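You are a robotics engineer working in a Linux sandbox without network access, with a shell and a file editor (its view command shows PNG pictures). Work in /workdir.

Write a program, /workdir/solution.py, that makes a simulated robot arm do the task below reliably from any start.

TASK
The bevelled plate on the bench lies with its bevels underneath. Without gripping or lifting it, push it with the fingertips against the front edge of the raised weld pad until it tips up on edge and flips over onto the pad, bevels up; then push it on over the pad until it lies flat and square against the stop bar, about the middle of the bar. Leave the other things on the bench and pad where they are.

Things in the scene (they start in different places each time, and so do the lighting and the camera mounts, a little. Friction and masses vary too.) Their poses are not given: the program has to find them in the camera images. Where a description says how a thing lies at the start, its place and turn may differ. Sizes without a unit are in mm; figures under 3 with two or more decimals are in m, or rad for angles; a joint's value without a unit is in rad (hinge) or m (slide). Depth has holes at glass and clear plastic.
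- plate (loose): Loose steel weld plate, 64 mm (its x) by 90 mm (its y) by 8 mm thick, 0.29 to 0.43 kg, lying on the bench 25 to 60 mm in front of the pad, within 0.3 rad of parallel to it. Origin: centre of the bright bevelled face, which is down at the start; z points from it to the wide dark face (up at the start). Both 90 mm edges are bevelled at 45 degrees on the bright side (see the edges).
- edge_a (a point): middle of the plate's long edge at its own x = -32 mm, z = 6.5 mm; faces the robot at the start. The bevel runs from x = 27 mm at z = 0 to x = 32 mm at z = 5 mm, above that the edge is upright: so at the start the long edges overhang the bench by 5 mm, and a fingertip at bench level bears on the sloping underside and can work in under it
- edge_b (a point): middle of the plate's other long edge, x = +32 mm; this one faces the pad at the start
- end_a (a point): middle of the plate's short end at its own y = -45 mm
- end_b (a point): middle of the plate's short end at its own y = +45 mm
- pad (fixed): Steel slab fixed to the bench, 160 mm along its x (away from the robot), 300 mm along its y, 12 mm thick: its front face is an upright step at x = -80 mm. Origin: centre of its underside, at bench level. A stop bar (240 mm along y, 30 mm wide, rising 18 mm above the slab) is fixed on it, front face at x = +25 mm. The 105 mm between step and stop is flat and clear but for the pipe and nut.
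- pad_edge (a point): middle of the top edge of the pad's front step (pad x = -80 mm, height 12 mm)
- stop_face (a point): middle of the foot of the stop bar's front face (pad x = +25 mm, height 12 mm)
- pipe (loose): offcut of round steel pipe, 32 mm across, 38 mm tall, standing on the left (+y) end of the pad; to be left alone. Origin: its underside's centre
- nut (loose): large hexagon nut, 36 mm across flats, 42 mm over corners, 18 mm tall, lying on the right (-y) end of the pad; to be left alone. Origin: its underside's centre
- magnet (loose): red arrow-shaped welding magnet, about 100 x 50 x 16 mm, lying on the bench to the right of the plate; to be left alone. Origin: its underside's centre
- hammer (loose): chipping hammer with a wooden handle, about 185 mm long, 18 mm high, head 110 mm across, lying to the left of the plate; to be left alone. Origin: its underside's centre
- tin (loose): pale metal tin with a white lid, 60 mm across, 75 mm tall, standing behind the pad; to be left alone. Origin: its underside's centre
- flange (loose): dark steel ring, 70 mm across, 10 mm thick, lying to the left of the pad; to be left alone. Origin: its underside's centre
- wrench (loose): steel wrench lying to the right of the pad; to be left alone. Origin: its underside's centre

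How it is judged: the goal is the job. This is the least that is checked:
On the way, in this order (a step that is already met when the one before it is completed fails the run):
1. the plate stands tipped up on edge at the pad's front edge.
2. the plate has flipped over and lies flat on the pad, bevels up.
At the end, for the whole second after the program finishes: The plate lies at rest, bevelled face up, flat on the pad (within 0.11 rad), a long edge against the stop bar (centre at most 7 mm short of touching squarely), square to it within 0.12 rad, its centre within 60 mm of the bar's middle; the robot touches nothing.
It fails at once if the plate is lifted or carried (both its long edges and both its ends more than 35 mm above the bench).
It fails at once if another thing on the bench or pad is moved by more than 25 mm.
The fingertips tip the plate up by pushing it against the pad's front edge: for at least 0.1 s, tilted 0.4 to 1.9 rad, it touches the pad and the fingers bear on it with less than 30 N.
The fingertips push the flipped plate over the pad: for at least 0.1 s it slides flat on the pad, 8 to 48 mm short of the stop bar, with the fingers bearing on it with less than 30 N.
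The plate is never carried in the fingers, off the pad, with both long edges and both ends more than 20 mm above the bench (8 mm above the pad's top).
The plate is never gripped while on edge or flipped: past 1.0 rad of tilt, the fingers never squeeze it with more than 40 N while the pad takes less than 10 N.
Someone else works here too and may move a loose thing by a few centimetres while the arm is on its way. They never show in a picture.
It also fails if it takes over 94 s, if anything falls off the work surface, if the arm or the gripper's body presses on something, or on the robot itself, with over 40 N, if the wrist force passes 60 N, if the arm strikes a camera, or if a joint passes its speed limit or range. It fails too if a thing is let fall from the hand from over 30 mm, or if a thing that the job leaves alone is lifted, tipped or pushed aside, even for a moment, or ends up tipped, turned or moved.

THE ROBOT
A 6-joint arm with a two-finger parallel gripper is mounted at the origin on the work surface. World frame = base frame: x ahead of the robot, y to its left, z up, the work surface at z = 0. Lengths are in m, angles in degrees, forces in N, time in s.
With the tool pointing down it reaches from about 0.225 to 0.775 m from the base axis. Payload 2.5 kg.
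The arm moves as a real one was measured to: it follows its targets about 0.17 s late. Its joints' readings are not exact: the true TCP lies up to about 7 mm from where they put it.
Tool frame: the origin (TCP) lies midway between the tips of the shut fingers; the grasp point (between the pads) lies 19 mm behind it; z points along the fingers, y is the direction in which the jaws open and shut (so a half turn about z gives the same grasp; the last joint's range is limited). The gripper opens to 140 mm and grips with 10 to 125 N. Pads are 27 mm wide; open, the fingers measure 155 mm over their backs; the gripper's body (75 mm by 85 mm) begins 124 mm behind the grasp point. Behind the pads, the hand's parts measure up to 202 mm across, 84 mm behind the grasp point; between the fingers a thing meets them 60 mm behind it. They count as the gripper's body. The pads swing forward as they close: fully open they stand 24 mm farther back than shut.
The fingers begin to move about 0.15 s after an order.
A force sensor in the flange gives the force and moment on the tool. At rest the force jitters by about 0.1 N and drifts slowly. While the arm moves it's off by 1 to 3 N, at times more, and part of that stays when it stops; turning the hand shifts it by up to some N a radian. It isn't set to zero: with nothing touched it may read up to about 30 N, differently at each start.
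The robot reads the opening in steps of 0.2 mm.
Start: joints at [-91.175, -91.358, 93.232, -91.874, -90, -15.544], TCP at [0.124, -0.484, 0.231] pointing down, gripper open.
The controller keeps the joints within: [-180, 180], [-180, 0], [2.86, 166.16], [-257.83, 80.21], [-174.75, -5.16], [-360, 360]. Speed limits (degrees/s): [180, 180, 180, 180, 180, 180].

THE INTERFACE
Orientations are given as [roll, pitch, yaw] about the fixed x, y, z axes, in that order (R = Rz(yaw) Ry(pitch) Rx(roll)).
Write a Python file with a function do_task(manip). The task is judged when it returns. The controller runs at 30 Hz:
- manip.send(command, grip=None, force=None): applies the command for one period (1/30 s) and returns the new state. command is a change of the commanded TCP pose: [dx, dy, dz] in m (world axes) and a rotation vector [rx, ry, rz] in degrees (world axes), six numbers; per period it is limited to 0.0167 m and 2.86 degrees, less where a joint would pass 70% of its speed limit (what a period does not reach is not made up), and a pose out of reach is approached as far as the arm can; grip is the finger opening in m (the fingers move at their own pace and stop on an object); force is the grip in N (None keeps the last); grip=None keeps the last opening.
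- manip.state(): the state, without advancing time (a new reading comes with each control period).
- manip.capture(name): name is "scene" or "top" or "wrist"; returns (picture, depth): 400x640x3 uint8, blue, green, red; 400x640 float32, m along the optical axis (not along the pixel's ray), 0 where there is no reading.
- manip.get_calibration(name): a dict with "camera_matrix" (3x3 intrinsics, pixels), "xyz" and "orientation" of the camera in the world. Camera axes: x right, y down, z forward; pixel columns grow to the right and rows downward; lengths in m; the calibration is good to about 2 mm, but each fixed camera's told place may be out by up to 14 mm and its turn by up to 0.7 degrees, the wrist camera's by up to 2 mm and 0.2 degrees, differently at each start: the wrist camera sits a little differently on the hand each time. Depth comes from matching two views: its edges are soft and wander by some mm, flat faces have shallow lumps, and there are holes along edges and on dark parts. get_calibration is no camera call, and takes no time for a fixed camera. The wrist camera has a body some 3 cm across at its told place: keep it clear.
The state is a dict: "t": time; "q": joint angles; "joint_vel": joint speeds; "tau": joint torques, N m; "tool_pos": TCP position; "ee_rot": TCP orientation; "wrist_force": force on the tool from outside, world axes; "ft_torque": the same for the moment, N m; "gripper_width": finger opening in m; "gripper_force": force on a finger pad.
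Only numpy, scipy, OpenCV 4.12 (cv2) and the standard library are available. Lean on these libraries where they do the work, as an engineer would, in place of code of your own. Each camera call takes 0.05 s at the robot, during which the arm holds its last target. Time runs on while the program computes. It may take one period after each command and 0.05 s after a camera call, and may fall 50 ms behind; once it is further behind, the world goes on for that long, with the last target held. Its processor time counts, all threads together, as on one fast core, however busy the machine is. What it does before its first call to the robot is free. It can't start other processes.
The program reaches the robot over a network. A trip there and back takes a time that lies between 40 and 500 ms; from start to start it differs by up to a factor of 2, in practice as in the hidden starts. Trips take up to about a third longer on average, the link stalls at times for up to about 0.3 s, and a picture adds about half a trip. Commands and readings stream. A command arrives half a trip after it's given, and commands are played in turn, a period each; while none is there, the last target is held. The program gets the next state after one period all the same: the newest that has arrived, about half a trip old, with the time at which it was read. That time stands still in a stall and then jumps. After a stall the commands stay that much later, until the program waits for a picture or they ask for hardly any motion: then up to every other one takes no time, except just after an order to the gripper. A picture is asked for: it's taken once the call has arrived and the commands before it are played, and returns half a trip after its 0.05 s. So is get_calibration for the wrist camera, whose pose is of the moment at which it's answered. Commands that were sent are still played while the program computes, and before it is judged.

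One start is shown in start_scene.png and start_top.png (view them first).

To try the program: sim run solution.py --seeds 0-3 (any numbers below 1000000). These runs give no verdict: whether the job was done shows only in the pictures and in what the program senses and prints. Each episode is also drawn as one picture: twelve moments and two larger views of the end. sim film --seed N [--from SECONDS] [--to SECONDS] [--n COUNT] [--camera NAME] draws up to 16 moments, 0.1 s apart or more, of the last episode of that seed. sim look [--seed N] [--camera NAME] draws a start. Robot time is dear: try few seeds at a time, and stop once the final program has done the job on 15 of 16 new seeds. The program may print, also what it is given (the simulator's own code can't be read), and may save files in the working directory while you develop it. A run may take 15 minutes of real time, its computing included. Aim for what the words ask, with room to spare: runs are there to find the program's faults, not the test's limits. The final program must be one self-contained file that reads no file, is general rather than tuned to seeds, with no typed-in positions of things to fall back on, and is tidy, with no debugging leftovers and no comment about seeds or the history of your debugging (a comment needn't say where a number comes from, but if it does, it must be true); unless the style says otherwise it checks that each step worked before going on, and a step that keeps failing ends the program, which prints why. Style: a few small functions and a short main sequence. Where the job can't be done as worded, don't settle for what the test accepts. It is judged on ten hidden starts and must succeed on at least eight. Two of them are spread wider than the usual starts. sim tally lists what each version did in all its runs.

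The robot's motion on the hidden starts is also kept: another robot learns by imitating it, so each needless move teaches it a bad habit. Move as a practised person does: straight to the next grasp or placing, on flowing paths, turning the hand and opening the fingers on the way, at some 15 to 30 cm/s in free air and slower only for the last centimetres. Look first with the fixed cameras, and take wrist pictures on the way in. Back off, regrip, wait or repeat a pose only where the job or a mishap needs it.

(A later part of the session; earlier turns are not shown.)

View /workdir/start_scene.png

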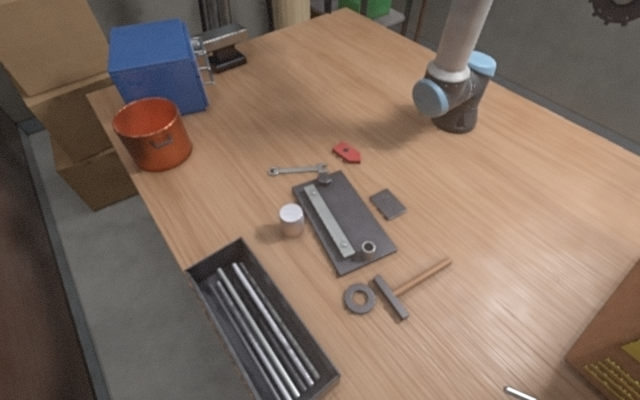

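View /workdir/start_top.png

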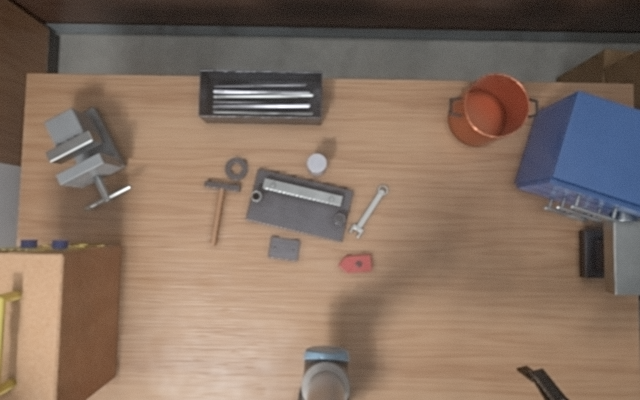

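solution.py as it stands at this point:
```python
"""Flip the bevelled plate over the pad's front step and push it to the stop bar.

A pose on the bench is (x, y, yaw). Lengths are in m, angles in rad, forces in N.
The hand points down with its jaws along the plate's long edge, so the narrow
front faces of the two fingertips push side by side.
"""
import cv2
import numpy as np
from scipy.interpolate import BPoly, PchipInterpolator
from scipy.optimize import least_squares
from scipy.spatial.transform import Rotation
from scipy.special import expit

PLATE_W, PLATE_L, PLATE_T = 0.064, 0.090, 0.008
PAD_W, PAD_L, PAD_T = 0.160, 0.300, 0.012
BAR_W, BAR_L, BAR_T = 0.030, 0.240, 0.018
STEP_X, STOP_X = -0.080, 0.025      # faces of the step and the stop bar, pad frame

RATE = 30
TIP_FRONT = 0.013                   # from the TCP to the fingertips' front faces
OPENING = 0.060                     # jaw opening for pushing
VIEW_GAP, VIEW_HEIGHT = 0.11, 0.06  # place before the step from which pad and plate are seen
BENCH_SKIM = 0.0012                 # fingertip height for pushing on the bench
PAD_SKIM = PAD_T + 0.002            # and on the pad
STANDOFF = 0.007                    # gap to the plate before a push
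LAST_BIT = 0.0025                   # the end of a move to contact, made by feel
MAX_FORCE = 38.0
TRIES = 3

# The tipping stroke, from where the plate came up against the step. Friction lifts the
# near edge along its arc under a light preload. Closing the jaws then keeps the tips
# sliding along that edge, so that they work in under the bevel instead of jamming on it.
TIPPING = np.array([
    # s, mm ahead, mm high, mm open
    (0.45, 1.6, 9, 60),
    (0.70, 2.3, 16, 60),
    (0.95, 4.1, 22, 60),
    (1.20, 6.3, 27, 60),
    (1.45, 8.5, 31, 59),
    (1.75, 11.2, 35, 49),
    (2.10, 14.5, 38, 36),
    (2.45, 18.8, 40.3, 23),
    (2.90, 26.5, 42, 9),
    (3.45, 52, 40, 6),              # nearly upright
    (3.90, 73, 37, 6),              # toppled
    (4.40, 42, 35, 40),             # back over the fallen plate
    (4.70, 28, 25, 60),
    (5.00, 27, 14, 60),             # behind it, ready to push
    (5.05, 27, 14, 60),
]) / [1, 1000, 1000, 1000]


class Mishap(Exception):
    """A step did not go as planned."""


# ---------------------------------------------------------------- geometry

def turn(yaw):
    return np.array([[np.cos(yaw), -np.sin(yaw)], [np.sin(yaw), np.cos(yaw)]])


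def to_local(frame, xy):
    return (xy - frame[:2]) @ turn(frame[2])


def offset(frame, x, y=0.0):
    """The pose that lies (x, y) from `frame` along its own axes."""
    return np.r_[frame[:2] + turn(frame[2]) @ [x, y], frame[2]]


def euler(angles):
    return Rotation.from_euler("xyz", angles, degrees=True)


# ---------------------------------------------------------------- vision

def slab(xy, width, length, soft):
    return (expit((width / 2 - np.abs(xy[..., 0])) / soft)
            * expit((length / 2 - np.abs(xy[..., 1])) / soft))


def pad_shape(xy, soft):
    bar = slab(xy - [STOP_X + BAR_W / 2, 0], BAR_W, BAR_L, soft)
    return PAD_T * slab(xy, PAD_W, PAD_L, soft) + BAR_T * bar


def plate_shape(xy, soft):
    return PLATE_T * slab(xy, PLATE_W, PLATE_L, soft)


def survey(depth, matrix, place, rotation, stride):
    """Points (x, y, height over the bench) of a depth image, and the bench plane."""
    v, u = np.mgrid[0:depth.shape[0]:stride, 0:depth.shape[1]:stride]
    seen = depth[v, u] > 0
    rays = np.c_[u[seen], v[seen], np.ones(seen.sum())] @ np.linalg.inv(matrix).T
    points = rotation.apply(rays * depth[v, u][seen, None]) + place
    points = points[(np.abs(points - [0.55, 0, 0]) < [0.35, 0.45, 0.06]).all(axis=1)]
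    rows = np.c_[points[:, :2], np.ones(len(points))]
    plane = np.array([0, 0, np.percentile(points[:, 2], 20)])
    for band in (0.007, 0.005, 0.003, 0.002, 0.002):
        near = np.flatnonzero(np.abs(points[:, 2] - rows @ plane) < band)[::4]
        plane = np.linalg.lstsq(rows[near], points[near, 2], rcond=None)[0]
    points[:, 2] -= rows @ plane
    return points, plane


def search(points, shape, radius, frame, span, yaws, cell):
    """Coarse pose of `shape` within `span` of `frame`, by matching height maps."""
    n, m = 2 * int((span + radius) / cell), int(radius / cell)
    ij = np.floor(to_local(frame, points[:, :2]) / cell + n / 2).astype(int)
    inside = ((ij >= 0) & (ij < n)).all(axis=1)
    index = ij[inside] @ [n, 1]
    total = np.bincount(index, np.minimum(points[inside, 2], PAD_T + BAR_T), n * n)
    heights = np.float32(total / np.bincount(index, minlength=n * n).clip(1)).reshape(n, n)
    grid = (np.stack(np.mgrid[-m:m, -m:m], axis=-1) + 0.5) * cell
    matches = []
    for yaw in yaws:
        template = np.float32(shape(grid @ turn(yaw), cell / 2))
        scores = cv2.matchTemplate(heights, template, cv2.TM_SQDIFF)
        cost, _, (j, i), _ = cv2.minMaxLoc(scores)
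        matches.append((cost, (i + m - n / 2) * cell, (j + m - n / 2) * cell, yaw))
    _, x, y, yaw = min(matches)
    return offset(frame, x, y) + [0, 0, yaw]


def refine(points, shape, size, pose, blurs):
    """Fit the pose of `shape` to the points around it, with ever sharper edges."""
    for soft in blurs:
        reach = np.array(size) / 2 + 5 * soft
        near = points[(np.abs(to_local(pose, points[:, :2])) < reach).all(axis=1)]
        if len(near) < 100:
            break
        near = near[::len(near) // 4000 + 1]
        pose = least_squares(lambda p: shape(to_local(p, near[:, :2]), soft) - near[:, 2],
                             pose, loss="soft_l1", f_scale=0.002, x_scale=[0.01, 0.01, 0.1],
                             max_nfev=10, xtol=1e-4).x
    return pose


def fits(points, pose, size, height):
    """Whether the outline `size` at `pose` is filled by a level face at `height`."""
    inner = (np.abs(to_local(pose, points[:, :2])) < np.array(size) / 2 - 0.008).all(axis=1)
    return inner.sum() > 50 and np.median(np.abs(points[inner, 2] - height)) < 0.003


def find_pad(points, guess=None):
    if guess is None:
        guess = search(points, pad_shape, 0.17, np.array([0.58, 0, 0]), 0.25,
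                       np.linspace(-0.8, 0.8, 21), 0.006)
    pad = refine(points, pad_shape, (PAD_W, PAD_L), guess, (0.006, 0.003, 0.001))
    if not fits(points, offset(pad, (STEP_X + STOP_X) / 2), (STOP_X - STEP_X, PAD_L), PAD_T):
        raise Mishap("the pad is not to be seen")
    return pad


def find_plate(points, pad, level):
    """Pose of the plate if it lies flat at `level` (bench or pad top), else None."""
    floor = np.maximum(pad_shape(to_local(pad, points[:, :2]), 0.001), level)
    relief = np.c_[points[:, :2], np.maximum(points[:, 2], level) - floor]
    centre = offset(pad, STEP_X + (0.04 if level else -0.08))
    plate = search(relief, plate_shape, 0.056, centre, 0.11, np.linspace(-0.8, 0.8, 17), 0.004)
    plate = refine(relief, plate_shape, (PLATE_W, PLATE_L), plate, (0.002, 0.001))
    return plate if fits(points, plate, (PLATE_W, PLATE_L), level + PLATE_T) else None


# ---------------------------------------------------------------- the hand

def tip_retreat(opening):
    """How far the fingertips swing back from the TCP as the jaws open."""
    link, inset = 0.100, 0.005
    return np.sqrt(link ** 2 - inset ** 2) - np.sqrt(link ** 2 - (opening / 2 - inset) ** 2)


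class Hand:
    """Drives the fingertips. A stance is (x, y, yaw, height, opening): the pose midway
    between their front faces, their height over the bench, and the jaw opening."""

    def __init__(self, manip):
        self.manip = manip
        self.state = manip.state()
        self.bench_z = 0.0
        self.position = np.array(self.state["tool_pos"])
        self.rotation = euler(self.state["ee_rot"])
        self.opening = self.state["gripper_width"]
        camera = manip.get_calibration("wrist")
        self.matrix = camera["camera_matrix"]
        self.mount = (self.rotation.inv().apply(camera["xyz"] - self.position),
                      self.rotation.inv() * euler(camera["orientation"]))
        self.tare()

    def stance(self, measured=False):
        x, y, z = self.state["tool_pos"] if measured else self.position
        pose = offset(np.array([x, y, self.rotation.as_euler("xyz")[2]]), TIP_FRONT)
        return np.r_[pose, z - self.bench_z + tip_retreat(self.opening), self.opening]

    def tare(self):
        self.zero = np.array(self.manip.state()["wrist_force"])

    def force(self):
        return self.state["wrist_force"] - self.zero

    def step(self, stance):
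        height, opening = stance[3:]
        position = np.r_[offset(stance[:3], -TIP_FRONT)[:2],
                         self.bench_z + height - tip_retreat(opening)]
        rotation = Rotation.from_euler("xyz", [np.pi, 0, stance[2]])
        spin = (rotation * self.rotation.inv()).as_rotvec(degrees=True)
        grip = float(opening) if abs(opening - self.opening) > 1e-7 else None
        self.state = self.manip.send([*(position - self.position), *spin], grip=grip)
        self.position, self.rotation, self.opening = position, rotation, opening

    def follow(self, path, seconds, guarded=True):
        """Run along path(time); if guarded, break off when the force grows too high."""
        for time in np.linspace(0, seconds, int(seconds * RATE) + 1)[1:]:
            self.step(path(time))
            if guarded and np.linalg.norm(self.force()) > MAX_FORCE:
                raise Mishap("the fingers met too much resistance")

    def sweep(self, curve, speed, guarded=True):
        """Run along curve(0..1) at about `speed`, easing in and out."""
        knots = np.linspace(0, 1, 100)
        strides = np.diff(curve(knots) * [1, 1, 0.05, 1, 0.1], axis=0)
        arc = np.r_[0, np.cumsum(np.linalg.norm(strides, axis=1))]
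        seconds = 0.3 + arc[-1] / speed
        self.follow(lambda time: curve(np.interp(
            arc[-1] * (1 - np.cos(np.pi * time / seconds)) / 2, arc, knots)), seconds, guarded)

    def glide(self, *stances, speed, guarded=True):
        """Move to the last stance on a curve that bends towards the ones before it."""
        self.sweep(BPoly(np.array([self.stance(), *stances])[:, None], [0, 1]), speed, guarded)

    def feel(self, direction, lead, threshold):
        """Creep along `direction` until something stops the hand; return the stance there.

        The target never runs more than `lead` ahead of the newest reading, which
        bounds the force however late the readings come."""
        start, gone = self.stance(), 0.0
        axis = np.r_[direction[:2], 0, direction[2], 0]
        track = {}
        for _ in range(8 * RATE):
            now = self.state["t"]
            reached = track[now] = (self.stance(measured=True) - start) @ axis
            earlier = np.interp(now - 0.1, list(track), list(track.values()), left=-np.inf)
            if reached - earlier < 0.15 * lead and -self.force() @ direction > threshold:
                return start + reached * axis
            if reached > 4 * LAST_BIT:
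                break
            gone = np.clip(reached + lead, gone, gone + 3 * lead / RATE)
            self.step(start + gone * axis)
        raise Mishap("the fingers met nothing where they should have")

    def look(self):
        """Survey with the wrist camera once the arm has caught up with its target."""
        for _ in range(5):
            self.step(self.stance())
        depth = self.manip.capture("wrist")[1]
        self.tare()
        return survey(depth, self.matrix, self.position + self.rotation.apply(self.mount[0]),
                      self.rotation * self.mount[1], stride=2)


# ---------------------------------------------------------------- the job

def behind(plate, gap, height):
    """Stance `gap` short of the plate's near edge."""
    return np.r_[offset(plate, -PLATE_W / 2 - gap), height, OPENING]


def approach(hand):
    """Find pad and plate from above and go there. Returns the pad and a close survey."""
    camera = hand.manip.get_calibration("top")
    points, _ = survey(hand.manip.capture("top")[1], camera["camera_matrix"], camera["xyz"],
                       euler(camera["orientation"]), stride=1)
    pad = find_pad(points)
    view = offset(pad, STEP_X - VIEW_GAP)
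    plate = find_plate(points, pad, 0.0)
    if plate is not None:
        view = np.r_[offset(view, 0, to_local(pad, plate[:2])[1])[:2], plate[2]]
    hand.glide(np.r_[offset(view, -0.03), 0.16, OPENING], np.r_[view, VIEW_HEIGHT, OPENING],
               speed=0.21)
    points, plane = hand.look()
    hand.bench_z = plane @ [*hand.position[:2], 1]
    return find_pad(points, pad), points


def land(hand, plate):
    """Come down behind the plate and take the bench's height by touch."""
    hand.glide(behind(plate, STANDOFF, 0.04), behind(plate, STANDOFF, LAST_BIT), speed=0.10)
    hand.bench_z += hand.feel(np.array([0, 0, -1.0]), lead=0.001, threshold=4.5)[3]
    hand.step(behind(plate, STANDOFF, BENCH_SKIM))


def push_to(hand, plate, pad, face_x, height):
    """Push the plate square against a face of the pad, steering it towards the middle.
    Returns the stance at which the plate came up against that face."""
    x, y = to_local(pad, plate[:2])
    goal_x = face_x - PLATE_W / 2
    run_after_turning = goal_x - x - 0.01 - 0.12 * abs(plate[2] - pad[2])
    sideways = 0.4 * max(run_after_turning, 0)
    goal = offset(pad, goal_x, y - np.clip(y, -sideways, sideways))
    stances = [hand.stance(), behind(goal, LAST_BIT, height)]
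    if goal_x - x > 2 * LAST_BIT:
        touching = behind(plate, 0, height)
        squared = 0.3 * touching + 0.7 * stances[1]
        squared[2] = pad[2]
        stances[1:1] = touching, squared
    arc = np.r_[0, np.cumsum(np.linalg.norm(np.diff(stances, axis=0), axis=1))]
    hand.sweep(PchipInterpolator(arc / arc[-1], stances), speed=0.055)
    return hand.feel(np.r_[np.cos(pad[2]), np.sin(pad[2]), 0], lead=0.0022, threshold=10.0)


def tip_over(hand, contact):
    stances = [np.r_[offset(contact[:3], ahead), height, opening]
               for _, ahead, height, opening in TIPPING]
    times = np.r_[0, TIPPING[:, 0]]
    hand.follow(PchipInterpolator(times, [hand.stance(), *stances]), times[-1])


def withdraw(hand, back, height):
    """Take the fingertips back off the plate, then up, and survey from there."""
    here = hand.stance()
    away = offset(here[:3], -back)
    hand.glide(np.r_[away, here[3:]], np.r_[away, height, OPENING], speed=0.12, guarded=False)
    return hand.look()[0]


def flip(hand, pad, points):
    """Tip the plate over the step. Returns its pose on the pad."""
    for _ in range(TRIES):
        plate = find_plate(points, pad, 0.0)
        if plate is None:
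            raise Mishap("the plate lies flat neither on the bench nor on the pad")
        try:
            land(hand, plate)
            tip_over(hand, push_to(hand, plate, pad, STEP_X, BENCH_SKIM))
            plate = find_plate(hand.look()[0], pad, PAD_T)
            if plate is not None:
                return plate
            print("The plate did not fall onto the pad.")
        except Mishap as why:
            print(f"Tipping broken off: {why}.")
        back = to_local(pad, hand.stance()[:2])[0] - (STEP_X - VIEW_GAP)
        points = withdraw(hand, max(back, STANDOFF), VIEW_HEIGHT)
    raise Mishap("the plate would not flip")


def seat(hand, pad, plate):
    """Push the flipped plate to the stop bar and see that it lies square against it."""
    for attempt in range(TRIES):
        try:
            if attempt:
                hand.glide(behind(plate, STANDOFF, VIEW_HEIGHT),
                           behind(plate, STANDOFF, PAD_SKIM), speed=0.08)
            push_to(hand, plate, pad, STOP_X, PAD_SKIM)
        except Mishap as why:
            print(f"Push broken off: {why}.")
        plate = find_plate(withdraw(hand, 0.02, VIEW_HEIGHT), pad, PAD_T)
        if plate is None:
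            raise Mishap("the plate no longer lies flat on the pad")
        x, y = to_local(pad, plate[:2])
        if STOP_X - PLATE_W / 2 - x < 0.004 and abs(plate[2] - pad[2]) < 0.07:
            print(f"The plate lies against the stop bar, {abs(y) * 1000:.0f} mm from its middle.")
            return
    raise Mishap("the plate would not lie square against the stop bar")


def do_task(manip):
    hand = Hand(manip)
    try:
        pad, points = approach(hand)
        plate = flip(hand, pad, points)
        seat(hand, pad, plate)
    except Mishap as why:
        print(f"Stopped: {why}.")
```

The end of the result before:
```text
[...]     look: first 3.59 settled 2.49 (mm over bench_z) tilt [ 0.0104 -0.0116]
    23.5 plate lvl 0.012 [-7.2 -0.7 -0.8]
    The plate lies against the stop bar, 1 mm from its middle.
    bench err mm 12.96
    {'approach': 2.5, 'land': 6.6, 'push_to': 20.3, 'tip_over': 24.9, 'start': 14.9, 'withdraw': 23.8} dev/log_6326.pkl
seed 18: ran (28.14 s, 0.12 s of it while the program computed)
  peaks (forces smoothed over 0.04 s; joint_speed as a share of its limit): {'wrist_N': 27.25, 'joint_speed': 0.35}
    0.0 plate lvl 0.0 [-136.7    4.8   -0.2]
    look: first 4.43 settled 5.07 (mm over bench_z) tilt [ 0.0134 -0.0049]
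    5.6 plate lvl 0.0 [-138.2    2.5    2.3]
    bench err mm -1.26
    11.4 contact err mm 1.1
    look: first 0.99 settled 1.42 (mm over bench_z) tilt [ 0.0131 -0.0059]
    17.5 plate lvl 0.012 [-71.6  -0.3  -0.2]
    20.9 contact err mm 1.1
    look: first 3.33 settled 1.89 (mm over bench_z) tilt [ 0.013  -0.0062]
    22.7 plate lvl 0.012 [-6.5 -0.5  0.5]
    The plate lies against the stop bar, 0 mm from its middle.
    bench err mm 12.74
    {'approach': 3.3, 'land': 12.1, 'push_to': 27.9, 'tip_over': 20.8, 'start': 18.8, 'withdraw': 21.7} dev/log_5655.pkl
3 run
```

```bash
cd /workdir; python3 - <<'E'
s=open('solution.py').read()
def rep(a,b):
    global s
    assert a in s,a
    s=s.replace(a,b)
rep("PAD_T + 0.002            #","PAD_T + 0.0025           #")
rep("(5.00, 27, 14, 60),             #","(5.00, 27, 14.5, 60),           #")
rep("(5.05, 27, 14, 60)","(5.05, 27, 14.5, 60)")
rep("""        scores = cv2.matchTemplate(heights, template, cv2.TM_SQDIFF)
        cost, _, (j, i), _ = cv2.minMaxLoc(scores)
""","""        mask = cv2.dilate(np.float32(template > 0.002), np.ones((5, 5)))
        scores = cv2.matchTemplate(heights, template, cv2.TM_SQDIFF, mask=mask) / mask.sum()
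        cost, _, (j, i), _ = cv2.minMaxLoc(scores)
""")
rep("np.array([0.58, 0, 0]), 0.25,","np.array([0.58, 0, 0]), 0.28,")
rep("[0.35, 0.45, 0.06]","[0.35, 0.48, 0.06]")
rep("cv2.matchTemplate(heights","cv2.matchTemplate(heights")
open('solution.py','w').write(s)
E
cd dev; cat > off.py <<'E'
import pickle,numpy as np,sys,glob,time
sys.path.insert(0,'/workdir')
from solution import *
cv2.setNumThreads(1)
np.set_printoptions(precision=1,suppress=True,linewidth=200)
r=np.random.default_rng(0)
for f in sorted(glob.glob('log_*.pkl')):
    L,pad,I=pickle.load(open(f,'rb'));I=[i.astype(float) for i in I]
    if len(I)<4: continue
    t=time.time();p=find_pad(I[0]);pl=find_plate(I[0],p,0.);t=time.time()-t
    E=np.array([find_pad(I[1],pad+[*r.uniform(-.028,.028,2),r.uniform(-.03,.03)])-pad for _ in range(12)])
    g=lambda q:None if q is None else np.r_[to_local(pad,q[:2])*1e3,np.degrees(q[2]-pad[2])]
    print(f,'%.2f'%t,(p-pad)*[1e3,1e3,57],pl is not None,abs(E).max(0)*[1e3,1e3,57],g(find_plate(I[1],pad,0.)),find_plate(I[1],pad,PAD_T),g(find_plate(I[-2],pad,PAD_T)),g(find_plate(I[-1],pad,PAD_T)),find_plate(I[-1],pad,0.))
E
OMP_NUM_THREADS=1 python3 off.py
```

```text
log_5655.pkl 0.10 [ 3.2 12.2  0.6] True [0.4 0.3 0. ] [-137.7    2.8    2.4] None [-6.  -0.4  0.1] [-6.5 -0.5  0.5] None
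log_5832.pkl 0.09 [10.2 16.2  0.7] True [0.1 0.6 0. ] [-147.1   19.7   13.3] None [-70.3  20.4  -0.1] [-6.4  0.3 -0.4] None
log_5906.pkl 0.09 [-5.4  0.2  0.9] True [0.  0.2 0. ] [-137.4    4.    -5.4] None [-72.1   0.3   0. ] [-6.  -0.2  0.2] None
log_5921.pkl 0.09 [-3.3 21.4  0.5] True [0.1 0.6 0. ] [-149.6    3.4    6.6] None [-71.5   0.7  -0.3] [-8.5 -0.3 -0.2] None
log_6118.pkl 0.09 [-1.1 -2.7  0.8] True [0.1 0.8 0. ] [-141.5   -6.    -4.2] None [-70.8  -2.    0.1] [-6.1 -0.1  0.1] None
log_6198.pkl 0.09 [-16.5   2.7   0.2] True [0.1 0.3 0. ] [-166.6   16.3  -12.2] None [-71.6   9.4  -0.1] [-6.5 -0.4 -0.8] None
log_6199.pkl 0.09 [11.9  8.7  0.7] True [0.1 0.6 0. ] [-143.2   -0.    -5.3] None [-71.5  -0.8   0.2] [-7.8 -0.3 -1.1] None
log_6248.pkl 0.09 [-3.7  3.6  0.9] True [0.1 0.8 0. ] [-161.6   17.7   10.4] None [-72.   10.2  -0. ] [-6.2  0.8  0.3] None
log_6249.pkl 0.09 [-9.4 -1.1  0.1] True [0.3 0.5 0.1] [-149.8  -18.    11.6] None [-6.6 -0.8 -0.3] [-8.5 -0.9  0.3] None
log_6271.pkl 0.09 [-3.4 11.1 -0.1] True [11.6 54.7 36.9] [-159.9  -14.5  -12.8] None [-70.6  -9.2  -0.1] [-5.8 -0.4 -0.1] None
log_6326.pkl 0.09 [-17.   19.8   0.6] True [0.3 0.7 0. ] [-164.    -4.8    3.5] None [-6.6 -0.4 -0.6] [-7.2 -0.7 -0.8] None
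log_6411.pkl 0.09 [-11.2  22.4   0.7] True [0.1 0.5 0. ] [-161.4   -3.8   -3.5] None [-71.5  -0.3  -0.1] [-6.1 -0.6  0.3] None
log_6433.pkl 0.10 [-3.2  8.   0.4] True [0.1 0.7 0. ] [-152.   -16.    -5.6] None [-72.1  -9.   -0.1] [-5.8 -0.7 -0.4] None
log_6463.pkl 0.09 [-1.7  6.1  0.5] True [0.1 0.5 0. ] [-153.8  -14.6   11. ] None [-71.5 -10.6  -0.2] [-6.3 -0.9 -0.3] None
log_6662.pkl 0.10 [-2.1 -5.3 -0. ] True [0.  0.3 0. ] [-169.2   -3.8  -11.3] None [-71.2  -0.4   0.3] [-6.1 -0.2 -0.1] None
log_6697.pkl 0.09 [-12.4   6.6   0.1] True [0.1 0.6 0. ] [-150.8   -7.   -10.1] None [-70.6  -0.4   0.1] [-6.5 -0.3  0.3] None
log_6702.pkl 0.09 [-5.5  1.6  0.1] True [0.2 1.2 0. ] [-170.4   -9.7  -14.5] None [-22.   -0.6   0.1] [-5.9 -0.  -0.1] None
log_6718.pkl 0.09 [ 8.1 12.7  0.3] True [0.1 0.6 0. ] [-169.3   16.7  -15.9] None [-71.7  10.7   0.1] [-6.3 -0.3  0.6] None
```

```bash
cd /workdir/dev; cat > off2.py <<'E'
import pickle,numpy as np,sys,glob,time
sys.path.insert(0,'/workdir')
from solution import *
np.set_printoptions(precision=1,suppress=True,linewidth=200)
r=np.random.default_rng(0);n=0
for f in sorted(glob.glob('log_*.pkl')):
    L,pad,I=pickle.load(open(f,'rb'));I=[i.astype(float) for i in I]
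    if len(I)<4: continue
    for _ in range(40):
        d=np.r_[r.uniform(-.032,.032,2),r.uniform(-.03,.03)];n+=1
        try: e=(find_pad(I[1],offset(pad,*d[:2])+[0,0,d[2]])-pad)*[1e3,1e3,57]
        except Mishap: e=np.full(3,np.nan)
        if not abs(e).max()<2.5: print(f,d*[1e3,1e3,57],e)
print(n)
E
OMP_NUM_THREADS=1 python3 off2.py
```

```text
log_6249.pkl [20.8 -4.3  1.2] [-2.1 -7.8 -9.8]
log_6249.pkl [27.5 19.2 -0.4] [nan nan nan]
log_6271.pkl [ 26.4 -22.2  -0.8] [ 11.2  54.8 -37. ]
log_6326.pkl [31.8  9.9 -0.1] [ 19.3  29.  -43. ]
log_6326.pkl [ 30.4 -26.8  -1.2] [ -1.6 -76.4   3.7]
log_6433.pkl [ 31.  -29.    1.2] [  7.9  52.9 -28.8]
log_6697.pkl [ 28.9 -30.6   0.4] [  4.4  59.5 -31.3]
log_6697.pkl [ 29.1 -18.7  -0.2] [  4.3  59.1 -31.3]
log_6697.pkl [31.5  3.2 -1.4] [  5.6  60.4 -31.1]
720
```

```bash
cd /workdir; python3 - <<'E'
s=open('solution.py').read()
a="    return find_pad(points, pad), points\n"
assert a in s
s=s.replace(a,"    # Only the pad's front is in view, so the fit is started on the near side of it.\n    return find_pad(points, offset(pad, -0.012)), points\n")
open('solution.py','w').write(s)
E
cd dev; sed -i 's/offset(pad,\*d\[:2\])/offset(pad,d[0]-.012,d[1])/' off2.py; OMP_NUM_THREADS=1 python3 off2.py; cd ..; cat solution.py
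```

```text
720
"""Flip the bevelled plate over the pad's front step and push it to the stop bar.

A pose on the bench is (x, y, yaw). Lengths are in m, angles in rad, forces in N.
The hand points down with its jaws along the plate's long edge, so the narrow
front faces of the two fingertips push side by side.
"""
import cv2
import numpy as np
from scipy.interpolate import BPoly, PchipInterpolator
from scipy.optimize import least_squares
from scipy.spatial.transform import Rotation
from scipy.special import expit

PLATE_W, PLATE_L, PLATE_T = 0.064, 0.090, 0.008
PAD_W, PAD_L, PAD_T = 0.160, 0.300, 0.012
BAR_W, BAR_L, BAR_T = 0.030, 0.240, 0.018
STEP_X, STOP_X = -0.080, 0.025      # faces of the step and the stop bar, pad frame

RATE = 30
TIP_FRONT = 0.013                   # from the TCP to the fingertips' front faces
OPENING = 0.060                     # jaw opening for pushing
VIEW_GAP, VIEW_HEIGHT = 0.11, 0.06  # place before the step from which pad and plate are seen
BENCH_SKIM = 0.0012                 # fingertip height for pushing on the bench
PAD_SKIM = PAD_T + 0.0025           # and on the pad
STANDOFF = 0.007                    # gap to the plate before a push
LAST_BIT = 0.0025                   # the end of a move to contact, made by feel
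MAX_FORCE = 38.0
TRIES = 3

# The tipping stroke, from where the plate came up against the step. Friction lifts the
# near edge along its arc under a light preload. Closing the jaws then keeps the tips
# sliding along that edge, so that they work in under the bevel instead of jamming on it.
TIPPING = np.array([
    # s, mm ahead, mm high, mm open
    (0.45, 1.6, 9, 60),
    (0.70, 2.3, 16, 60),
    (0.95, 4.1, 22, 60),
    (1.20, 6.3, 27, 60),
    (1.45, 8.5, 31, 59),
    (1.75, 11.2, 35, 49),
    (2.10, 14.5, 38, 36),
    (2.45, 18.8, 40.3, 23),
    (2.90, 26.5, 42, 9),
    (3.45, 52, 40, 6),              # nearly upright
    (3.90, 73, 37, 6),              # toppled
    (4.40, 42, 35, 40),             # back over the fallen plate
    (4.70, 28, 25, 60),
    (5.00, 27, 14.5, 60),           # behind it, ready to push
    (5.05, 27, 14.5, 60),
]) / [1, 1000, 1000, 1000]


class Mishap(Exception):
    """A step did not go as planned."""


# ---------------------------------------------------------------- geometry

def turn(yaw):
    return np.array([[np.cos(yaw), -np.sin(yaw)], [np.sin(yaw), np.cos(yaw)]])


def to_local(frame, xy):
    return (xy - frame[:2]) @ turn(frame[2])


def offset(frame, x, y=0.0):
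    """The pose that lies (x, y) from `frame` along its own axes."""
    return np.r_[frame[:2] + turn(frame[2]) @ [x, y], frame[2]]


def euler(angles):
    return Rotation.from_euler("xyz", angles, degrees=True)


# ---------------------------------------------------------------- vision

def slab(xy, width, length, soft):
    return (expit((width / 2 - np.abs(xy[..., 0])) / soft)
            * expit((length / 2 - np.abs(xy[..., 1])) / soft))


def pad_shape(xy, soft):
    bar = slab(xy - [STOP_X + BAR_W / 2, 0], BAR_W, BAR_L, soft)
    return PAD_T * slab(xy, PAD_W, PAD_L, soft) + BAR_T * bar


def plate_shape(xy, soft):
    return PLATE_T * slab(xy, PLATE_W, PLATE_L, soft)


def survey(depth, matrix, place, rotation, stride):
    """Points (x, y, height over the bench) of a depth image, and the bench plane."""
    v, u = np.mgrid[0:depth.shape[0]:stride, 0:depth.shape[1]:stride]
    seen = depth[v, u] > 0
    rays = np.c_[u[seen], v[seen], np.ones(seen.sum())] @ np.linalg.inv(matrix).T
    points = rotation.apply(rays * depth[v, u][seen, None]) + place
    points = points[(np.abs(points - [0.55, 0, 0]) < [0.35, 0.48, 0.06]).all(axis=1)]
    rows = np.c_[points[:, :2], np.ones(len(points))]
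    plane = np.array([0, 0, np.percentile(points[:, 2], 20)])
    for band in (0.007, 0.005, 0.003, 0.002, 0.002):
        near = np.flatnonzero(np.abs(points[:, 2] - rows @ plane) < band)[::4]
        plane = np.linalg.lstsq(rows[near], points[near, 2], rcond=None)[0]
    points[:, 2] -= rows @ plane
    return points, plane


def search(points, shape, radius, frame, span, yaws, cell):
    """Coarse pose of `shape` within `span` of `frame`, by matching height maps."""
    n, m = 2 * int((span + radius) / cell), int(radius / cell)
    ij = np.floor(to_local(frame, points[:, :2]) / cell + n / 2).astype(int)
    inside = ((ij >= 0) & (ij < n)).all(axis=1)
    index = ij[inside] @ [n, 1]
    total = np.bincount(index, np.minimum(points[inside, 2], PAD_T + BAR_T), n * n)
    heights = np.float32(total / np.bincount(index, minlength=n * n).clip(1)).reshape(n, n)
    grid = (np.stack(np.mgrid[-m:m, -m:m], axis=-1) + 0.5) * cell
    matches = []
    for yaw in yaws:
        template = np.float32(shape(grid @ turn(yaw), cell / 2))
        mask = cv2.dilate(np.float32(template > 0.002), np.ones((5, 5)))
        scores = cv2.matchTemplate(heights, template, cv2.TM_SQDIFF, mask=mask) / mask.sum()
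        cost, _, (j, i), _ = cv2.minMaxLoc(scores)
        matches.append((cost, (i + m - n / 2) * cell, (j + m - n / 2) * cell, yaw))
    _, x, y, yaw = min(matches)
    return offset(frame, x, y) + [0, 0, yaw]


def refine(points, shape, size, pose, blurs):
    """Fit the pose of `shape` to the points around it, with ever sharper edges."""
    for soft in blurs:
        reach = np.array(size) / 2 + 5 * soft
        near = points[(np.abs(to_local(pose, points[:, :2])) < reach).all(axis=1)]
        if len(near) < 100:
            break
        near = near[::len(near) // 4000 + 1]
        pose = least_squares(lambda p: shape(to_local(p, near[:, :2]), soft) - near[:, 2],
                             pose, loss="soft_l1", f_scale=0.002, x_scale=[0.01, 0.01, 0.1],
                             max_nfev=10, xtol=1e-4).x
    return pose


def fits(points, pose, size, height):
    """Whether the outline `size` at `pose` is filled by a level face at `height`."""
    inner = (np.abs(to_local(pose, points[:, :2])) < np.array(size) / 2 - 0.008).all(axis=1)
    return inner.sum() > 50 and np.median(np.abs(points[inner, 2] - height)) < 0.003


def find_pad(points, guess=None):
    if guess is None:
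        guess = search(points, pad_shape, 0.17, np.array([0.58, 0, 0]), 0.28,
                       np.linspace(-0.8, 0.8, 21), 0.006)
    pad = refine(points, pad_shape, (PAD_W, PAD_L), guess, (0.006, 0.003, 0.001))
    if not fits(points, offset(pad, (STEP_X + STOP_X) / 2), (STOP_X - STEP_X, PAD_L), PAD_T):
        raise Mishap("the pad is not to be seen")
    return pad


def find_plate(points, pad, level):
    """Pose of the plate if it lies flat at `level` (bench or pad top), else None."""
    floor = np.maximum(pad_shape(to_local(pad, points[:, :2]), 0.001), level)
    relief = np.c_[points[:, :2], np.maximum(points[:, 2], level) - floor]
    centre = offset(pad, STEP_X + (0.04 if level else -0.08))
    plate = search(relief, plate_shape, 0.056, centre, 0.11, np.linspace(-0.8, 0.8, 17), 0.004)
    plate = refine(relief, plate_shape, (PLATE_W, PLATE_L), plate, (0.002, 0.001))
    return plate if fits(points, plate, (PLATE_W, PLATE_L), level + PLATE_T) else None


# ---------------------------------------------------------------- the hand

def tip_retreat(opening):
    """How far the fingertips swing back from the TCP as the jaws open."""
    link, inset = 0.100, 0.005
    return np.sqrt(link ** 2 - inset ** 2) - np.sqrt(link ** 2 - (opening / 2 - inset) ** 2)


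class Hand:
    """Drives the fingertips. A stance is (x, y, yaw, height, opening): the pose midway
    between their front faces, their height over the bench, and the jaw opening."""

    def __init__(self, manip):
        self.manip = manip
        self.state = manip.state()
        self.bench_z = 0.0
        self.position = np.array(self.state["tool_pos"])
        self.rotation = euler(self.state["ee_rot"])
        self.opening = self.state["gripper_width"]
        camera = manip.get_calibration("wrist")
        self.matrix = camera["camera_matrix"]
        self.mount = (self.rotation.inv().apply(camera["xyz"] - self.position),
                      self.rotation.inv() * euler(camera["orientation"]))
        self.tare()

    def stance(self, measured=False):
        x, y, z = self.state["tool_pos"] if measured else self.position
        pose = offset(np.array([x, y, self.rotation.as_euler("xyz")[2]]), TIP_FRONT)
        return np.r_[pose, z - self.bench_z + tip_retreat(self.opening), self.opening]

    def tare(self):
        self.zero = np.array(self.manip.state()["wrist_force"])

    def force(self):
        return self.state["wrist_force"] - self.zero

    def step(self, stance):
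        height, opening = stance[3:]
        position = np.r_[offset(stance[:3], -TIP_FRONT)[:2],
                         self.bench_z + height - tip_retreat(opening)]
        rotation = Rotation.from_euler("xyz", [np.pi, 0, stance[2]])
        spin = (rotation * self.rotation.inv()).as_rotvec(degrees=True)
        grip = float(opening) if abs(opening - self.opening) > 1e-7 else None
        self.state = self.manip.send([*(position - self.position), *spin], grip=grip)
        self.position, self.rotation, self.opening = position, rotation, opening

    def follow(self, path, seconds, guarded=True):
        """Run along path(time); if guarded, break off when the force grows too high."""
        for time in np.linspace(0, seconds, int(seconds * RATE) + 1)[1:]:
            self.step(path(time))
            if guarded and np.linalg.norm(self.force()) > MAX_FORCE:
                raise Mishap("the fingers met too much resistance")

    def sweep(self, curve, speed, guarded=True):
        """Run along curve(0..1) at about `speed`, easing in and out."""
        knots = np.linspace(0, 1, 100)
        strides = np.diff(curve(knots) * [1, 1, 0.05, 1, 0.1], axis=0)
        arc = np.r_[0, np.cumsum(np.linalg.norm(strides, axis=1))]
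        seconds = 0.3 + arc[-1] / speed
        self.follow(lambda time: curve(np.interp(
            arc[-1] * (1 - np.cos(np.pi * time / seconds)) / 2, arc, knots)), seconds, guarded)

    def glide(self, *stances, speed, guarded=True):
        """Move to the last stance on a curve that bends towards the ones before it."""
        self.sweep(BPoly(np.array([self.stance(), *stances])[:, None], [0, 1]), speed, guarded)

    def feel(self, direction, lead, threshold):
        """Creep along `direction` until something stops the hand; return the stance there.

        The target never runs more than `lead` ahead of the newest reading, which
        bounds the force however late the readings come."""
        start, gone = self.stance(), 0.0
        axis = np.r_[direction[:2], 0, direction[2], 0]
        track = {}
        for _ in range(8 * RATE):
            now = self.state["t"]
            reached = track[now] = (self.stance(measured=True) - start) @ axis
            earlier = np.interp(now - 0.1, list(track), list(track.values()), left=-np.inf)
            if reached - earlier < 0.15 * lead and -self.force() @ direction > threshold:
                return start + reached * axis
            if reached > 4 * LAST_BIT:
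                break
            gone = np.clip(reached + lead, gone, gone + 3 * lead / RATE)
            self.step(start + gone * axis)
        raise Mishap("the fingers met nothing where they should have")

    def look(self):
        """Survey with the wrist camera once the arm has caught up with its target."""
        for _ in range(5):
            self.step(self.stance())
        depth = self.manip.capture("wrist")[1]
        self.tare()
        return survey(depth, self.matrix, self.position + self.rotation.apply(self.mount[0]),
                      self.rotation * self.mount[1], stride=2)


# ---------------------------------------------------------------- the job

def behind(plate, gap, height):
    """Stance `gap` short of the plate's near edge."""
    return np.r_[offset(plate, -PLATE_W / 2 - gap), height, OPENING]


def approach(hand):
    """Find pad and plate from above and go there. Returns the pad and a close survey."""
    camera = hand.manip.get_calibration("top")
    points, _ = survey(hand.manip.capture("top")[1], camera["camera_matrix"], camera["xyz"],
                       euler(camera["orientation"]), stride=1)
    pad = find_pad(points)
    view = offset(pad, STEP_X - VIEW_GAP)
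    plate = find_plate(points, pad, 0.0)
    if plate is not None:
        view = np.r_[offset(view, 0, to_local(pad, plate[:2])[1])[:2], plate[2]]
    hand.glide(np.r_[offset(view, -0.03), 0.16, OPENING], np.r_[view, VIEW_HEIGHT, OPENING],
               speed=0.21)
    points, plane = hand.look()
    hand.bench_z = plane @ [*hand.position[:2], 1]
    # Only the pad's front is in view, so the fit is started on the near side of it.
    return find_pad(points, offset(pad, -0.012)), points


def land(hand, plate):
    """Come down behind the plate and take the bench's height by touch."""
    hand.glide(behind(plate, STANDOFF, 0.04), behind(plate, STANDOFF, LAST_BIT), speed=0.10)
    hand.bench_z += hand.feel(np.array([0, 0, -1.0]), lead=0.001, threshold=4.5)[3]
    hand.step(behind(plate, STANDOFF, BENCH_SKIM))


def push_to(hand, plate, pad, face_x, height):
    """Push the plate square against a face of the pad, steering it towards the middle.
    Returns the stance at which the plate came up against that face."""
    x, y = to_local(pad, plate[:2])
    goal_x = face_x - PLATE_W / 2
    run_after_turning = goal_x - x - 0.01 - 0.12 * abs(plate[2] - pad[2])
    sideways = 0.4 * max(run_after_turning, 0)
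    goal = offset(pad, goal_x, y - np.clip(y, -sideways, sideways))
    stances = [hand.stance(), behind(goal, LAST_BIT, height)]
    if goal_x - x > 2 * LAST_BIT:
        touching = behind(plate, 0, height)
        squared = 0.3 * touching + 0.7 * stances[1]
        squared[2] = pad[2]
        stances[1:1] = touching, squared
    arc = np.r_[0, np.cumsum(np.linalg.norm(np.diff(stances, axis=0), axis=1))]
    hand.sweep(PchipInterpolator(arc / arc[-1], stances), speed=0.055)
    return hand.feel(np.r_[np.cos(pad[2]), np.sin(pad[2]), 0], lead=0.0022, threshold=10.0)


def tip_over(hand, contact):
    stances = [np.r_[offset(contact[:3], ahead), height, opening]
               for _, ahead, height, opening in TIPPING]
    times = np.r_[0, TIPPING[:, 0]]
    hand.follow(PchipInterpolator(times, [hand.stance(), *stances]), times[-1])


def withdraw(hand, back, height):
    """Take the fingertips back off the plate, then up, and survey from there."""
    here = hand.stance()
    away = offset(here[:3], -back)
    hand.glide(np.r_[away, here[3:]], np.r_[away, height, OPENING], speed=0.12, guarded=False)
    return hand.look()[0]


def flip(hand, pad, points):
    """Tip the plate over the step. Returns its pose on the pad."""
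    for _ in range(TRIES):
        plate = find_plate(points, pad, 0.0)
        if plate is None:
            raise Mishap("the plate lies flat neither on the bench nor on the pad")
        try:
            land(hand, plate)
            tip_over(hand, push_to(hand, plate, pad, STEP_X, BENCH_SKIM))
            plate = find_plate(hand.look()[0], pad, PAD_T)
            if plate is not None:
                return plate
            print("The plate did not fall onto the pad.")
        except Mishap as why:
            print(f"Tipping broken off: {why}.")
        back = to_local(pad, hand.stance()[:2])[0] - (STEP_X - VIEW_GAP)
        points = withdraw(hand, max(back, STANDOFF), VIEW_HEIGHT)
    raise Mishap("the plate would not flip")


def seat(hand, pad, plate):
    """Push the flipped plate to the stop bar and see that it lies square against it."""
    for attempt in range(TRIES):
        try:
            if attempt:
                hand.glide(behind(plate, STANDOFF, VIEW_HEIGHT),
                           behind(plate, STANDOFF, PAD_SKIM), speed=0.08)
            push_to(hand, plate, pad, STOP_X, PAD_SKIM)
        except Mishap as why:
            print(f"Push broken off: {why}.")
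        plate = find_plate(withdraw(hand, 0.02, VIEW_HEIGHT), pad, PAD_T)
        if plate is None:
            raise Mishap("the plate no longer lies flat on the pad")
        x, y = to_local(pad, plate[:2])
        if STOP_X - PLATE_W / 2 - x < 0.004 and abs(plate[2] - pad[2]) < 0.07:
            print(f"The plate lies against the stop bar, {abs(y) * 1000:.0f} mm from its middle.")
            return
    raise Mishap("the plate would not lie square against the stop bar")


def do_task(manip):
    hand = Hand(manip)
    try:
        pad, points = approach(hand)
        plate = flip(hand, pad, points)
        seat(hand, pad, plate)
    except Mishap as why:
        print(f"Stopped: {why}.")
```

```bash
cd /workdir; python3 - <<'E'
s=open('solution.py').read()
def rep(a,b):
    global s
    assert a in s,a
    s=s.replace(a,b)
rep("RATE = 30\n","WORK_AREA = np.array([0.55, 0.0, 0.0])  # middle of the part of the bench that is searched\nWORK_REACH = np.array([0.35, 0.48, 0.06])\n\nRATE = 30\n")
rep("np.abs(points - [0.55, 0, 0]) < [0.35, 0.48, 0.06]","np.abs(points - WORK_AREA) < WORK_REACH")
rep("""0.17, np.array([0.58, 0, 0]), 0.28,
                       np.linspace(-0.8, 0.8, 21), 0.006)""","""0.17, WORK_AREA, 0.28, np.linspace(-0.8, 0.8, 21), 0.006)""")
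rep("def withdraw(hand, back, height):","def withdraw(hand, back):")
rep("np.r_[away, height, OPENING], speed=0.12, guarded=False)","np.r_[away, VIEW_HEIGHT, OPENING],\n               speed=0.12, guarded=False)")
rep("max(back, STANDOFF), VIEW_HEIGHT)","max(back, STANDOFF))")
rep("withdraw(hand, 0.02, VIEW_HEIGHT)","withdraw(hand, 0.02)")
rep("(5.05, 27, 14.5, 60),\n","(5.05, 27, 14.5, 60),           # at rest\n")
rep("def tip_over(hand, contact):\n",'def tip_over(hand, contact):\n    """Play the tipping stroke from the stance `contact`."""\n')
rep("def find_pad(points, guess=None):\n",'def find_pad(points, guess=None):\n    """Pose of the pad, searched for over the work area unless there is a guess."""\n')
rep("""        if STOP_X - PLATE_W / 2 - x <""","""        if abs(y) > 0.055:
            raise Mishap("the plate lies too far from the middle of the stop bar")
        if STOP_X - PLATE_W / 2 - x <""")
open('solution.py','w').write(s)
E
sed 's/^    hand.glide(np.r_\[offset(view, -0.03)/    view = offset(view, 0.03, -0.035)\n&/' solution.py > dev/run.py; cat dev/tail.py >> dev/run.py;  sim run dev/run.py --seeds 13
```

```text
seed 13: ran (21.54 s, 0.21 s of it while the program computed)
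  peaks (forces smoothed over 0.04 s; joint_speed as a share of its limit): {'wrist_N': 22.22, 'joint_speed': 0.29}
  printed:
    pad [ 0.68    0.1105 -0.1242]
    0.0 plate lvl 0.0 [-166.7   18.3  -15.4]
    pad [ 0.6719  0.0961 -0.1295]
    4.5 plate lvl 0.0 [-169.5   18.2  -16.1]
    bench err mm -0.09
    10.4 contact err mm -0.6
    15.6 plate lvl 0.012 [-71.8  12.4   0.1]
    18.9 contact err mm -0.6
    19.8 plate lvl 0.012 [-6.2 -0.   0.4]
    The plate lies against the stop bar, 0 mm from its middle.
    {'approach': 2.7, 'land': 10.3, 'push_to': 20.3, 'tip_over': 22.0, 'start': 1.3, 'withdraw': 21.7} dev/log_6719.pkl
seed 13 drawn, picture: /workdir/pics/film_26_13.png
1 run
```

```bash
cd /workdir; sim run solution.py --seeds 100-107 | grep -v printed; sim run solution.py --seeds 108-115 | grep -v printed
```

```text
seed 100: ran (20.02 s, 0.17 s of it while the program computed)
  peaks (forces smoothed over 0.04 s; joint_speed as a share of its limit): {'wrist_N': 22.13, 'joint_speed': 0.28}
    The plate lies against the stop bar, 0 mm from its middle.
seed 101: ran (21.27 s, 0.17 s of it while the program computed)
  peaks (forces smoothed over 0.04 s; joint_speed as a share of its limit): {'wrist_N': 23.67, 'joint_speed': 0.25}
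    The plate lies against the stop bar, 0 mm from its middle.
seed 102: ran (19.31 s, 0.17 s of it while the program computed)
  peaks (forces smoothed over 0.04 s; joint_speed as a share of its limit): {'wrist_N': 22.52, 'joint_speed': 0.25}
    The plate lies against the stop bar, 0 mm from its middle.
seed 103: ran (21.1 s, 0.18 s of it while the program computed)
  peaks (forces smoothed over 0.04 s; joint_speed as a share of its limit): {'wrist_N': 22.9, 'joint_speed': 0.2}
    The plate lies against the stop bar, 0 mm from its middle.
seed 104: ran (20.42 s, 0.15 s of it while the program computed)
  peaks (forces smoothed over 0.04 s; joint_speed as a share of its limit): {'wrist_N': 22.88, 'joint_speed': 0.28}
    The plate lies against the stop bar, 0 mm from its middle.
seed 105: ran (20.53 s, 0.15 s of it while the program computed)
  peaks (forces smoothed over 0.04 s; joint_speed as a share of its limit): {'wrist_N': 23.16, 'joint_speed': 0.32}
    The plate lies against the stop bar, 0 mm from its middle.
seed 106: ran (18.29 s, 0.15 s of it while the program computed)
  peaks (forces smoothed over 0.04 s; joint_speed as a share of its limit): {'wrist_N': 22.21, 'joint_speed': 0.22}
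    The plate lies against the stop bar, 1 mm from its middle.
seed 107: ran (18.96 s, 0.17 s of it while the program computed)
  peaks (forces smoothed over 0.04 s; joint_speed as a share of its limit): {'wrist_N': 23.9, 'joint_speed': 0.31}
    The plate lies against the stop bar, 0 mm from its middle.
seed 100 drawn, picture: /workdir/pics/film_34_100.png
seed 101 drawn, picture: /workdir/pics/film_34_101.png
seed 102 drawn, picture: /workdir/pics/film_34_102.png
seed 103 drawn, picture: /workdir/pics/film_34_103.png
seed 104 drawn, picture: /workdir/pics/film_34_104.png
seed 105 drawn, picture: /workdir/pics/film_34_105.png
seed 106 drawn, picture: /workdir/pics/film_34_106.png
seed 107 drawn, picture: /workdir/pics/film_34_107.png
8 run
seed 108: ran (20.28 s, 0.18 s of it while the program computed)
  peaks (forces smoothed over 0.04 s; joint_speed as a share of its limit): {'wrist_N': 23.88, 'joint_speed': 0.25}
    The plate lies against the stop bar, 0 mm from its middle.
seed 109: ran (20.84 s, 0.17 s of it while the program computed)
  peaks (forces smoothed over 0.04 s; joint_speed as a share of its limit): {'wrist_N': 24.14, 'joint_speed': 0.28}
    The plate lies against the stop bar, 1 mm from its middle.
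seed 110: ran (22.08 s, 0.17 s of it while the program computed)
  peaks (forces smoothed over 0.04 s; joint_speed as a share of its limit): {'wrist_N': 24.35, 'joint_speed': 0.31}
    The plate lies against the stop bar, 0 mm from its middle.
seed 111: ran (19.25 s, 0.17 s of it while the program computed)
  peaks (forces smoothed over 0.04 s; joint_speed as a share of its limit): {'wrist_N': 22.32, 'joint_speed': 0.31}
    The plate lies against the stop bar, 0 mm from its middle.
seed 112: ran (20.75 s, 0.16 s of it while the program computed)
  peaks (forces smoothed over 0.04 s; joint_speed as a share of its limit): {'wrist_N': 22.41, 'joint_speed': 0.33}
    The plate lies against the stop bar, 0 mm from its middle.
seed 113: ran (18.62 s, 0.16 s of it while the program computed)
  peaks (forces smoothed over 0.04 s; joint_speed as a share of its limit): {'wrist_N': 22.42, 'joint_speed': 0.2}
    The plate lies against the stop bar, 0 mm from its middle.
seed 114: ran (19.5 s, 0.17 s of it while the program computed)
  peaks (forces smoothed over 0.04 s; joint_speed as a share of its limit): {'wrist_N': 24.47, 'joint_speed': 0.23}
    The plate lies against the stop bar, 0 mm from its middle.
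seed 115: ran (19.02 s, 0.16 s of it while the program computed)
  peaks (forces smoothed over 0.04 s; joint_speed as a share of its limit): {'wrist_N': 22.46, 'joint_speed': 0.26}
    The plate lies against the stop bar, 0 mm from its middle.
seed 108 drawn, picture: /workdir/pics/film_42_108.png
seed 109 drawn, picture: /workdir/pics/film_42_109.png
seed 110 drawn, picture: /workdir/pics/film_42_110.png
seed 111 drawn, picture: /workdir/pics/film_42_111.png
seed 112 drawn, picture: /workdir/pics/film_42_112.png
seed 113 drawn, picture: /workdir/pics/film_42_113.png
seed 114 drawn, picture: /workdir/pics/film_42_114.png
seed 115 drawn, picture: /workdir/pics/film_42_115.png
8 run
```

```bash
cd /workdir; python3 - <<'E'
import cv2,glob,numpy as np
fs=sorted(glob.glob('pics/film_34_*')+glob.glob('pics/film_42_*'))
T=[]
for f in fs:
    im=cv2.imread(f);w=cv2.resize(im[675:1000,:600],(330,180))
    a=im[70:200,80:220];b=im[520:650,980:1120]
    T.append(np.vstack([w,cv2.resize(np.hstack([a,b]),(330,153))]))
cv2.imwrite('dev/v.png',np.vstack([np.hstack(T[i:i+4]) for i in range(0,16,4)]))
E
sim tally
```

View /workdir/dev/v.png

```text
version 1, dev/probe1.py: 1 runs, on seeds 0; peak wrist force 0 N, highest fall 0 mm, largest shift of a thing to be left alone 0 mm
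version 2, dev/probe2.py: 1 runs, on seeds 0; peak wrist force 28 N, highest fall 0 mm, largest shift of a thing to be left alone 0 mm
version 3, dev/run.py: 2 runs, on seeds 0-1; peak wrist force 49 N, highest fall 0 mm, largest shift of a thing to be left alone 0 mm
version 4, dev/run.py: 2 runs, on seeds 0-1; peak wrist force 58 N, highest fall 0 mm, largest shift of a thing to be left alone 0 mm
version 5, dev/run.py: 3 runs, on seeds 1-3; peak wrist force 22 N, highest fall 2 mm, largest shift of a thing to be left alone 0 mm
version 6, dev/run.py: 4 runs, on seeds 4-7; peak wrist force 25 N, highest fall 2 mm, largest shift of a thing to be left alone 0 mm
version 7, dev/run.py: 1 runs, on seeds 5; peak wrist force 22 N, highest fall 2 mm, largest shift of a thing to be left alone 0 mm
version 8, dev/run.py: 8 runs, on seeds 8-15; peak wrist force 25 N, highest fall 2 mm, largest shift of a thing to be left alone 0 mm
version 9, dev/run.py: 3 runs, on seeds 16-18; peak wrist force 27 N, highest fall 2 mm, largest shift of a thing to be left alone 0 mm
version 10, dev/run.py: 1 runs, on seeds 13; peak wrist force 22 N, highest fall 2 mm, largest shift of a thing to be left alone 0 mm
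version 11, solution.py as it stands: 16 runs, on seeds 100-115; peak wrist force 24 N, highest fall 2 mm, largest shift of a thing to be left alone 0 mm
```

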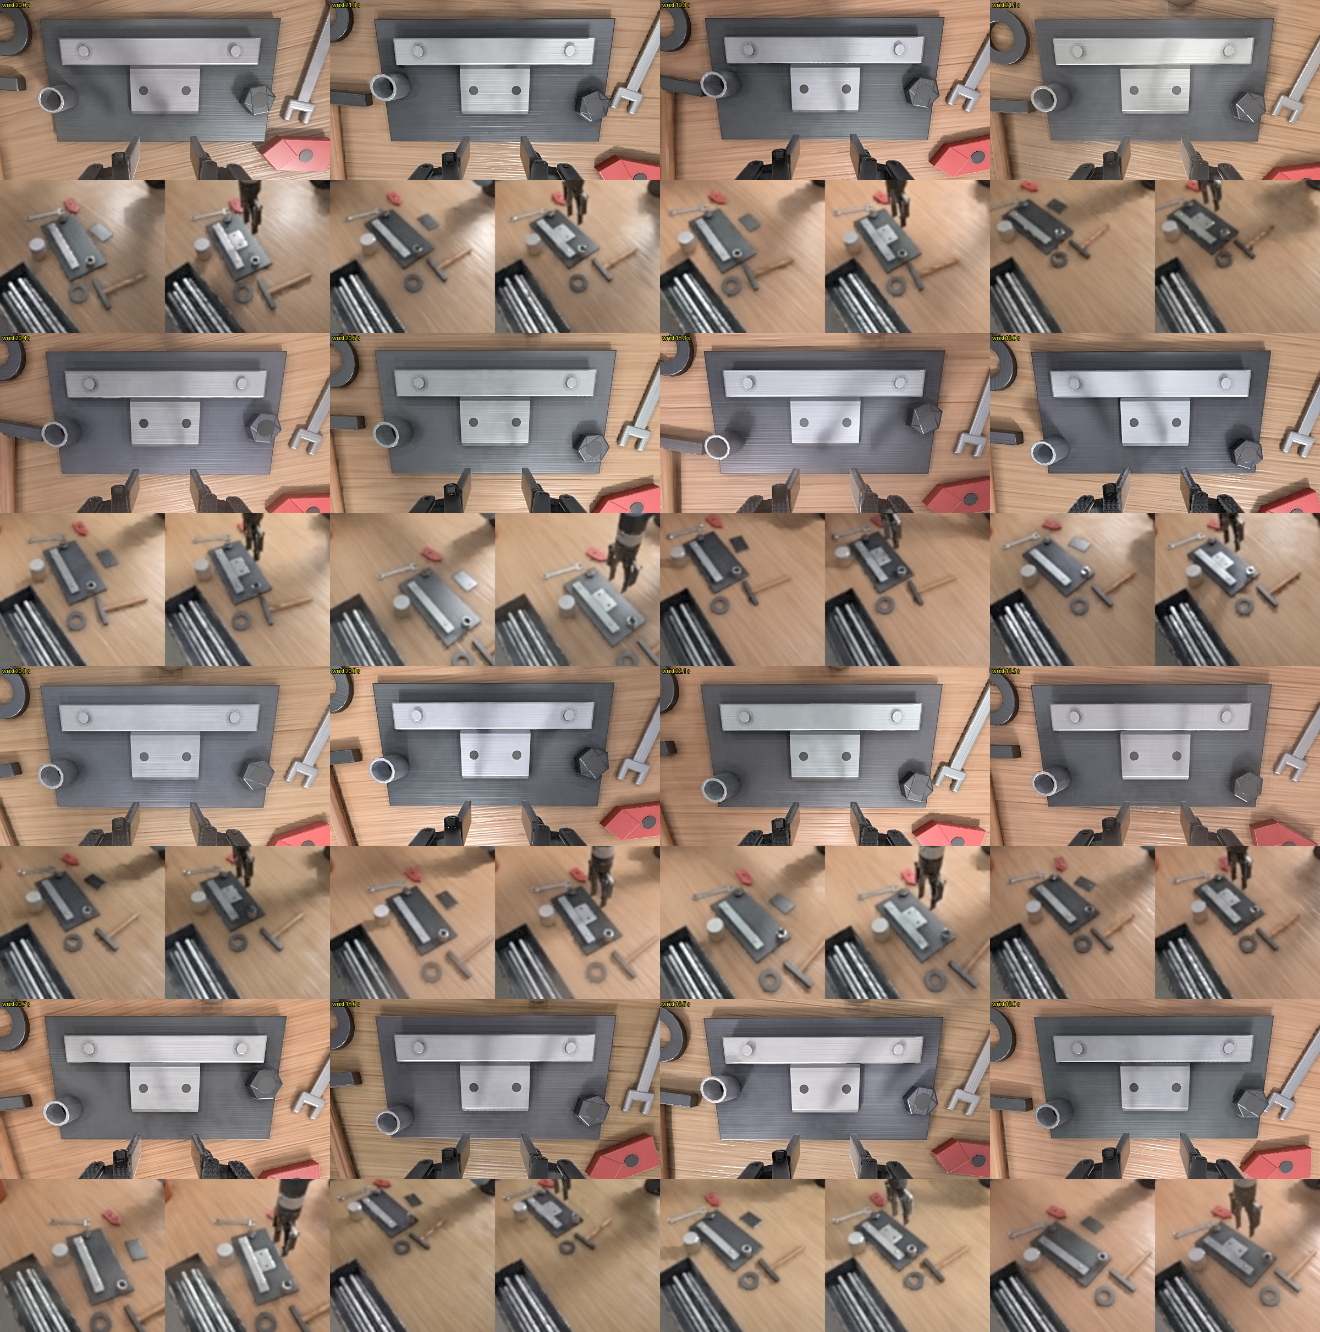

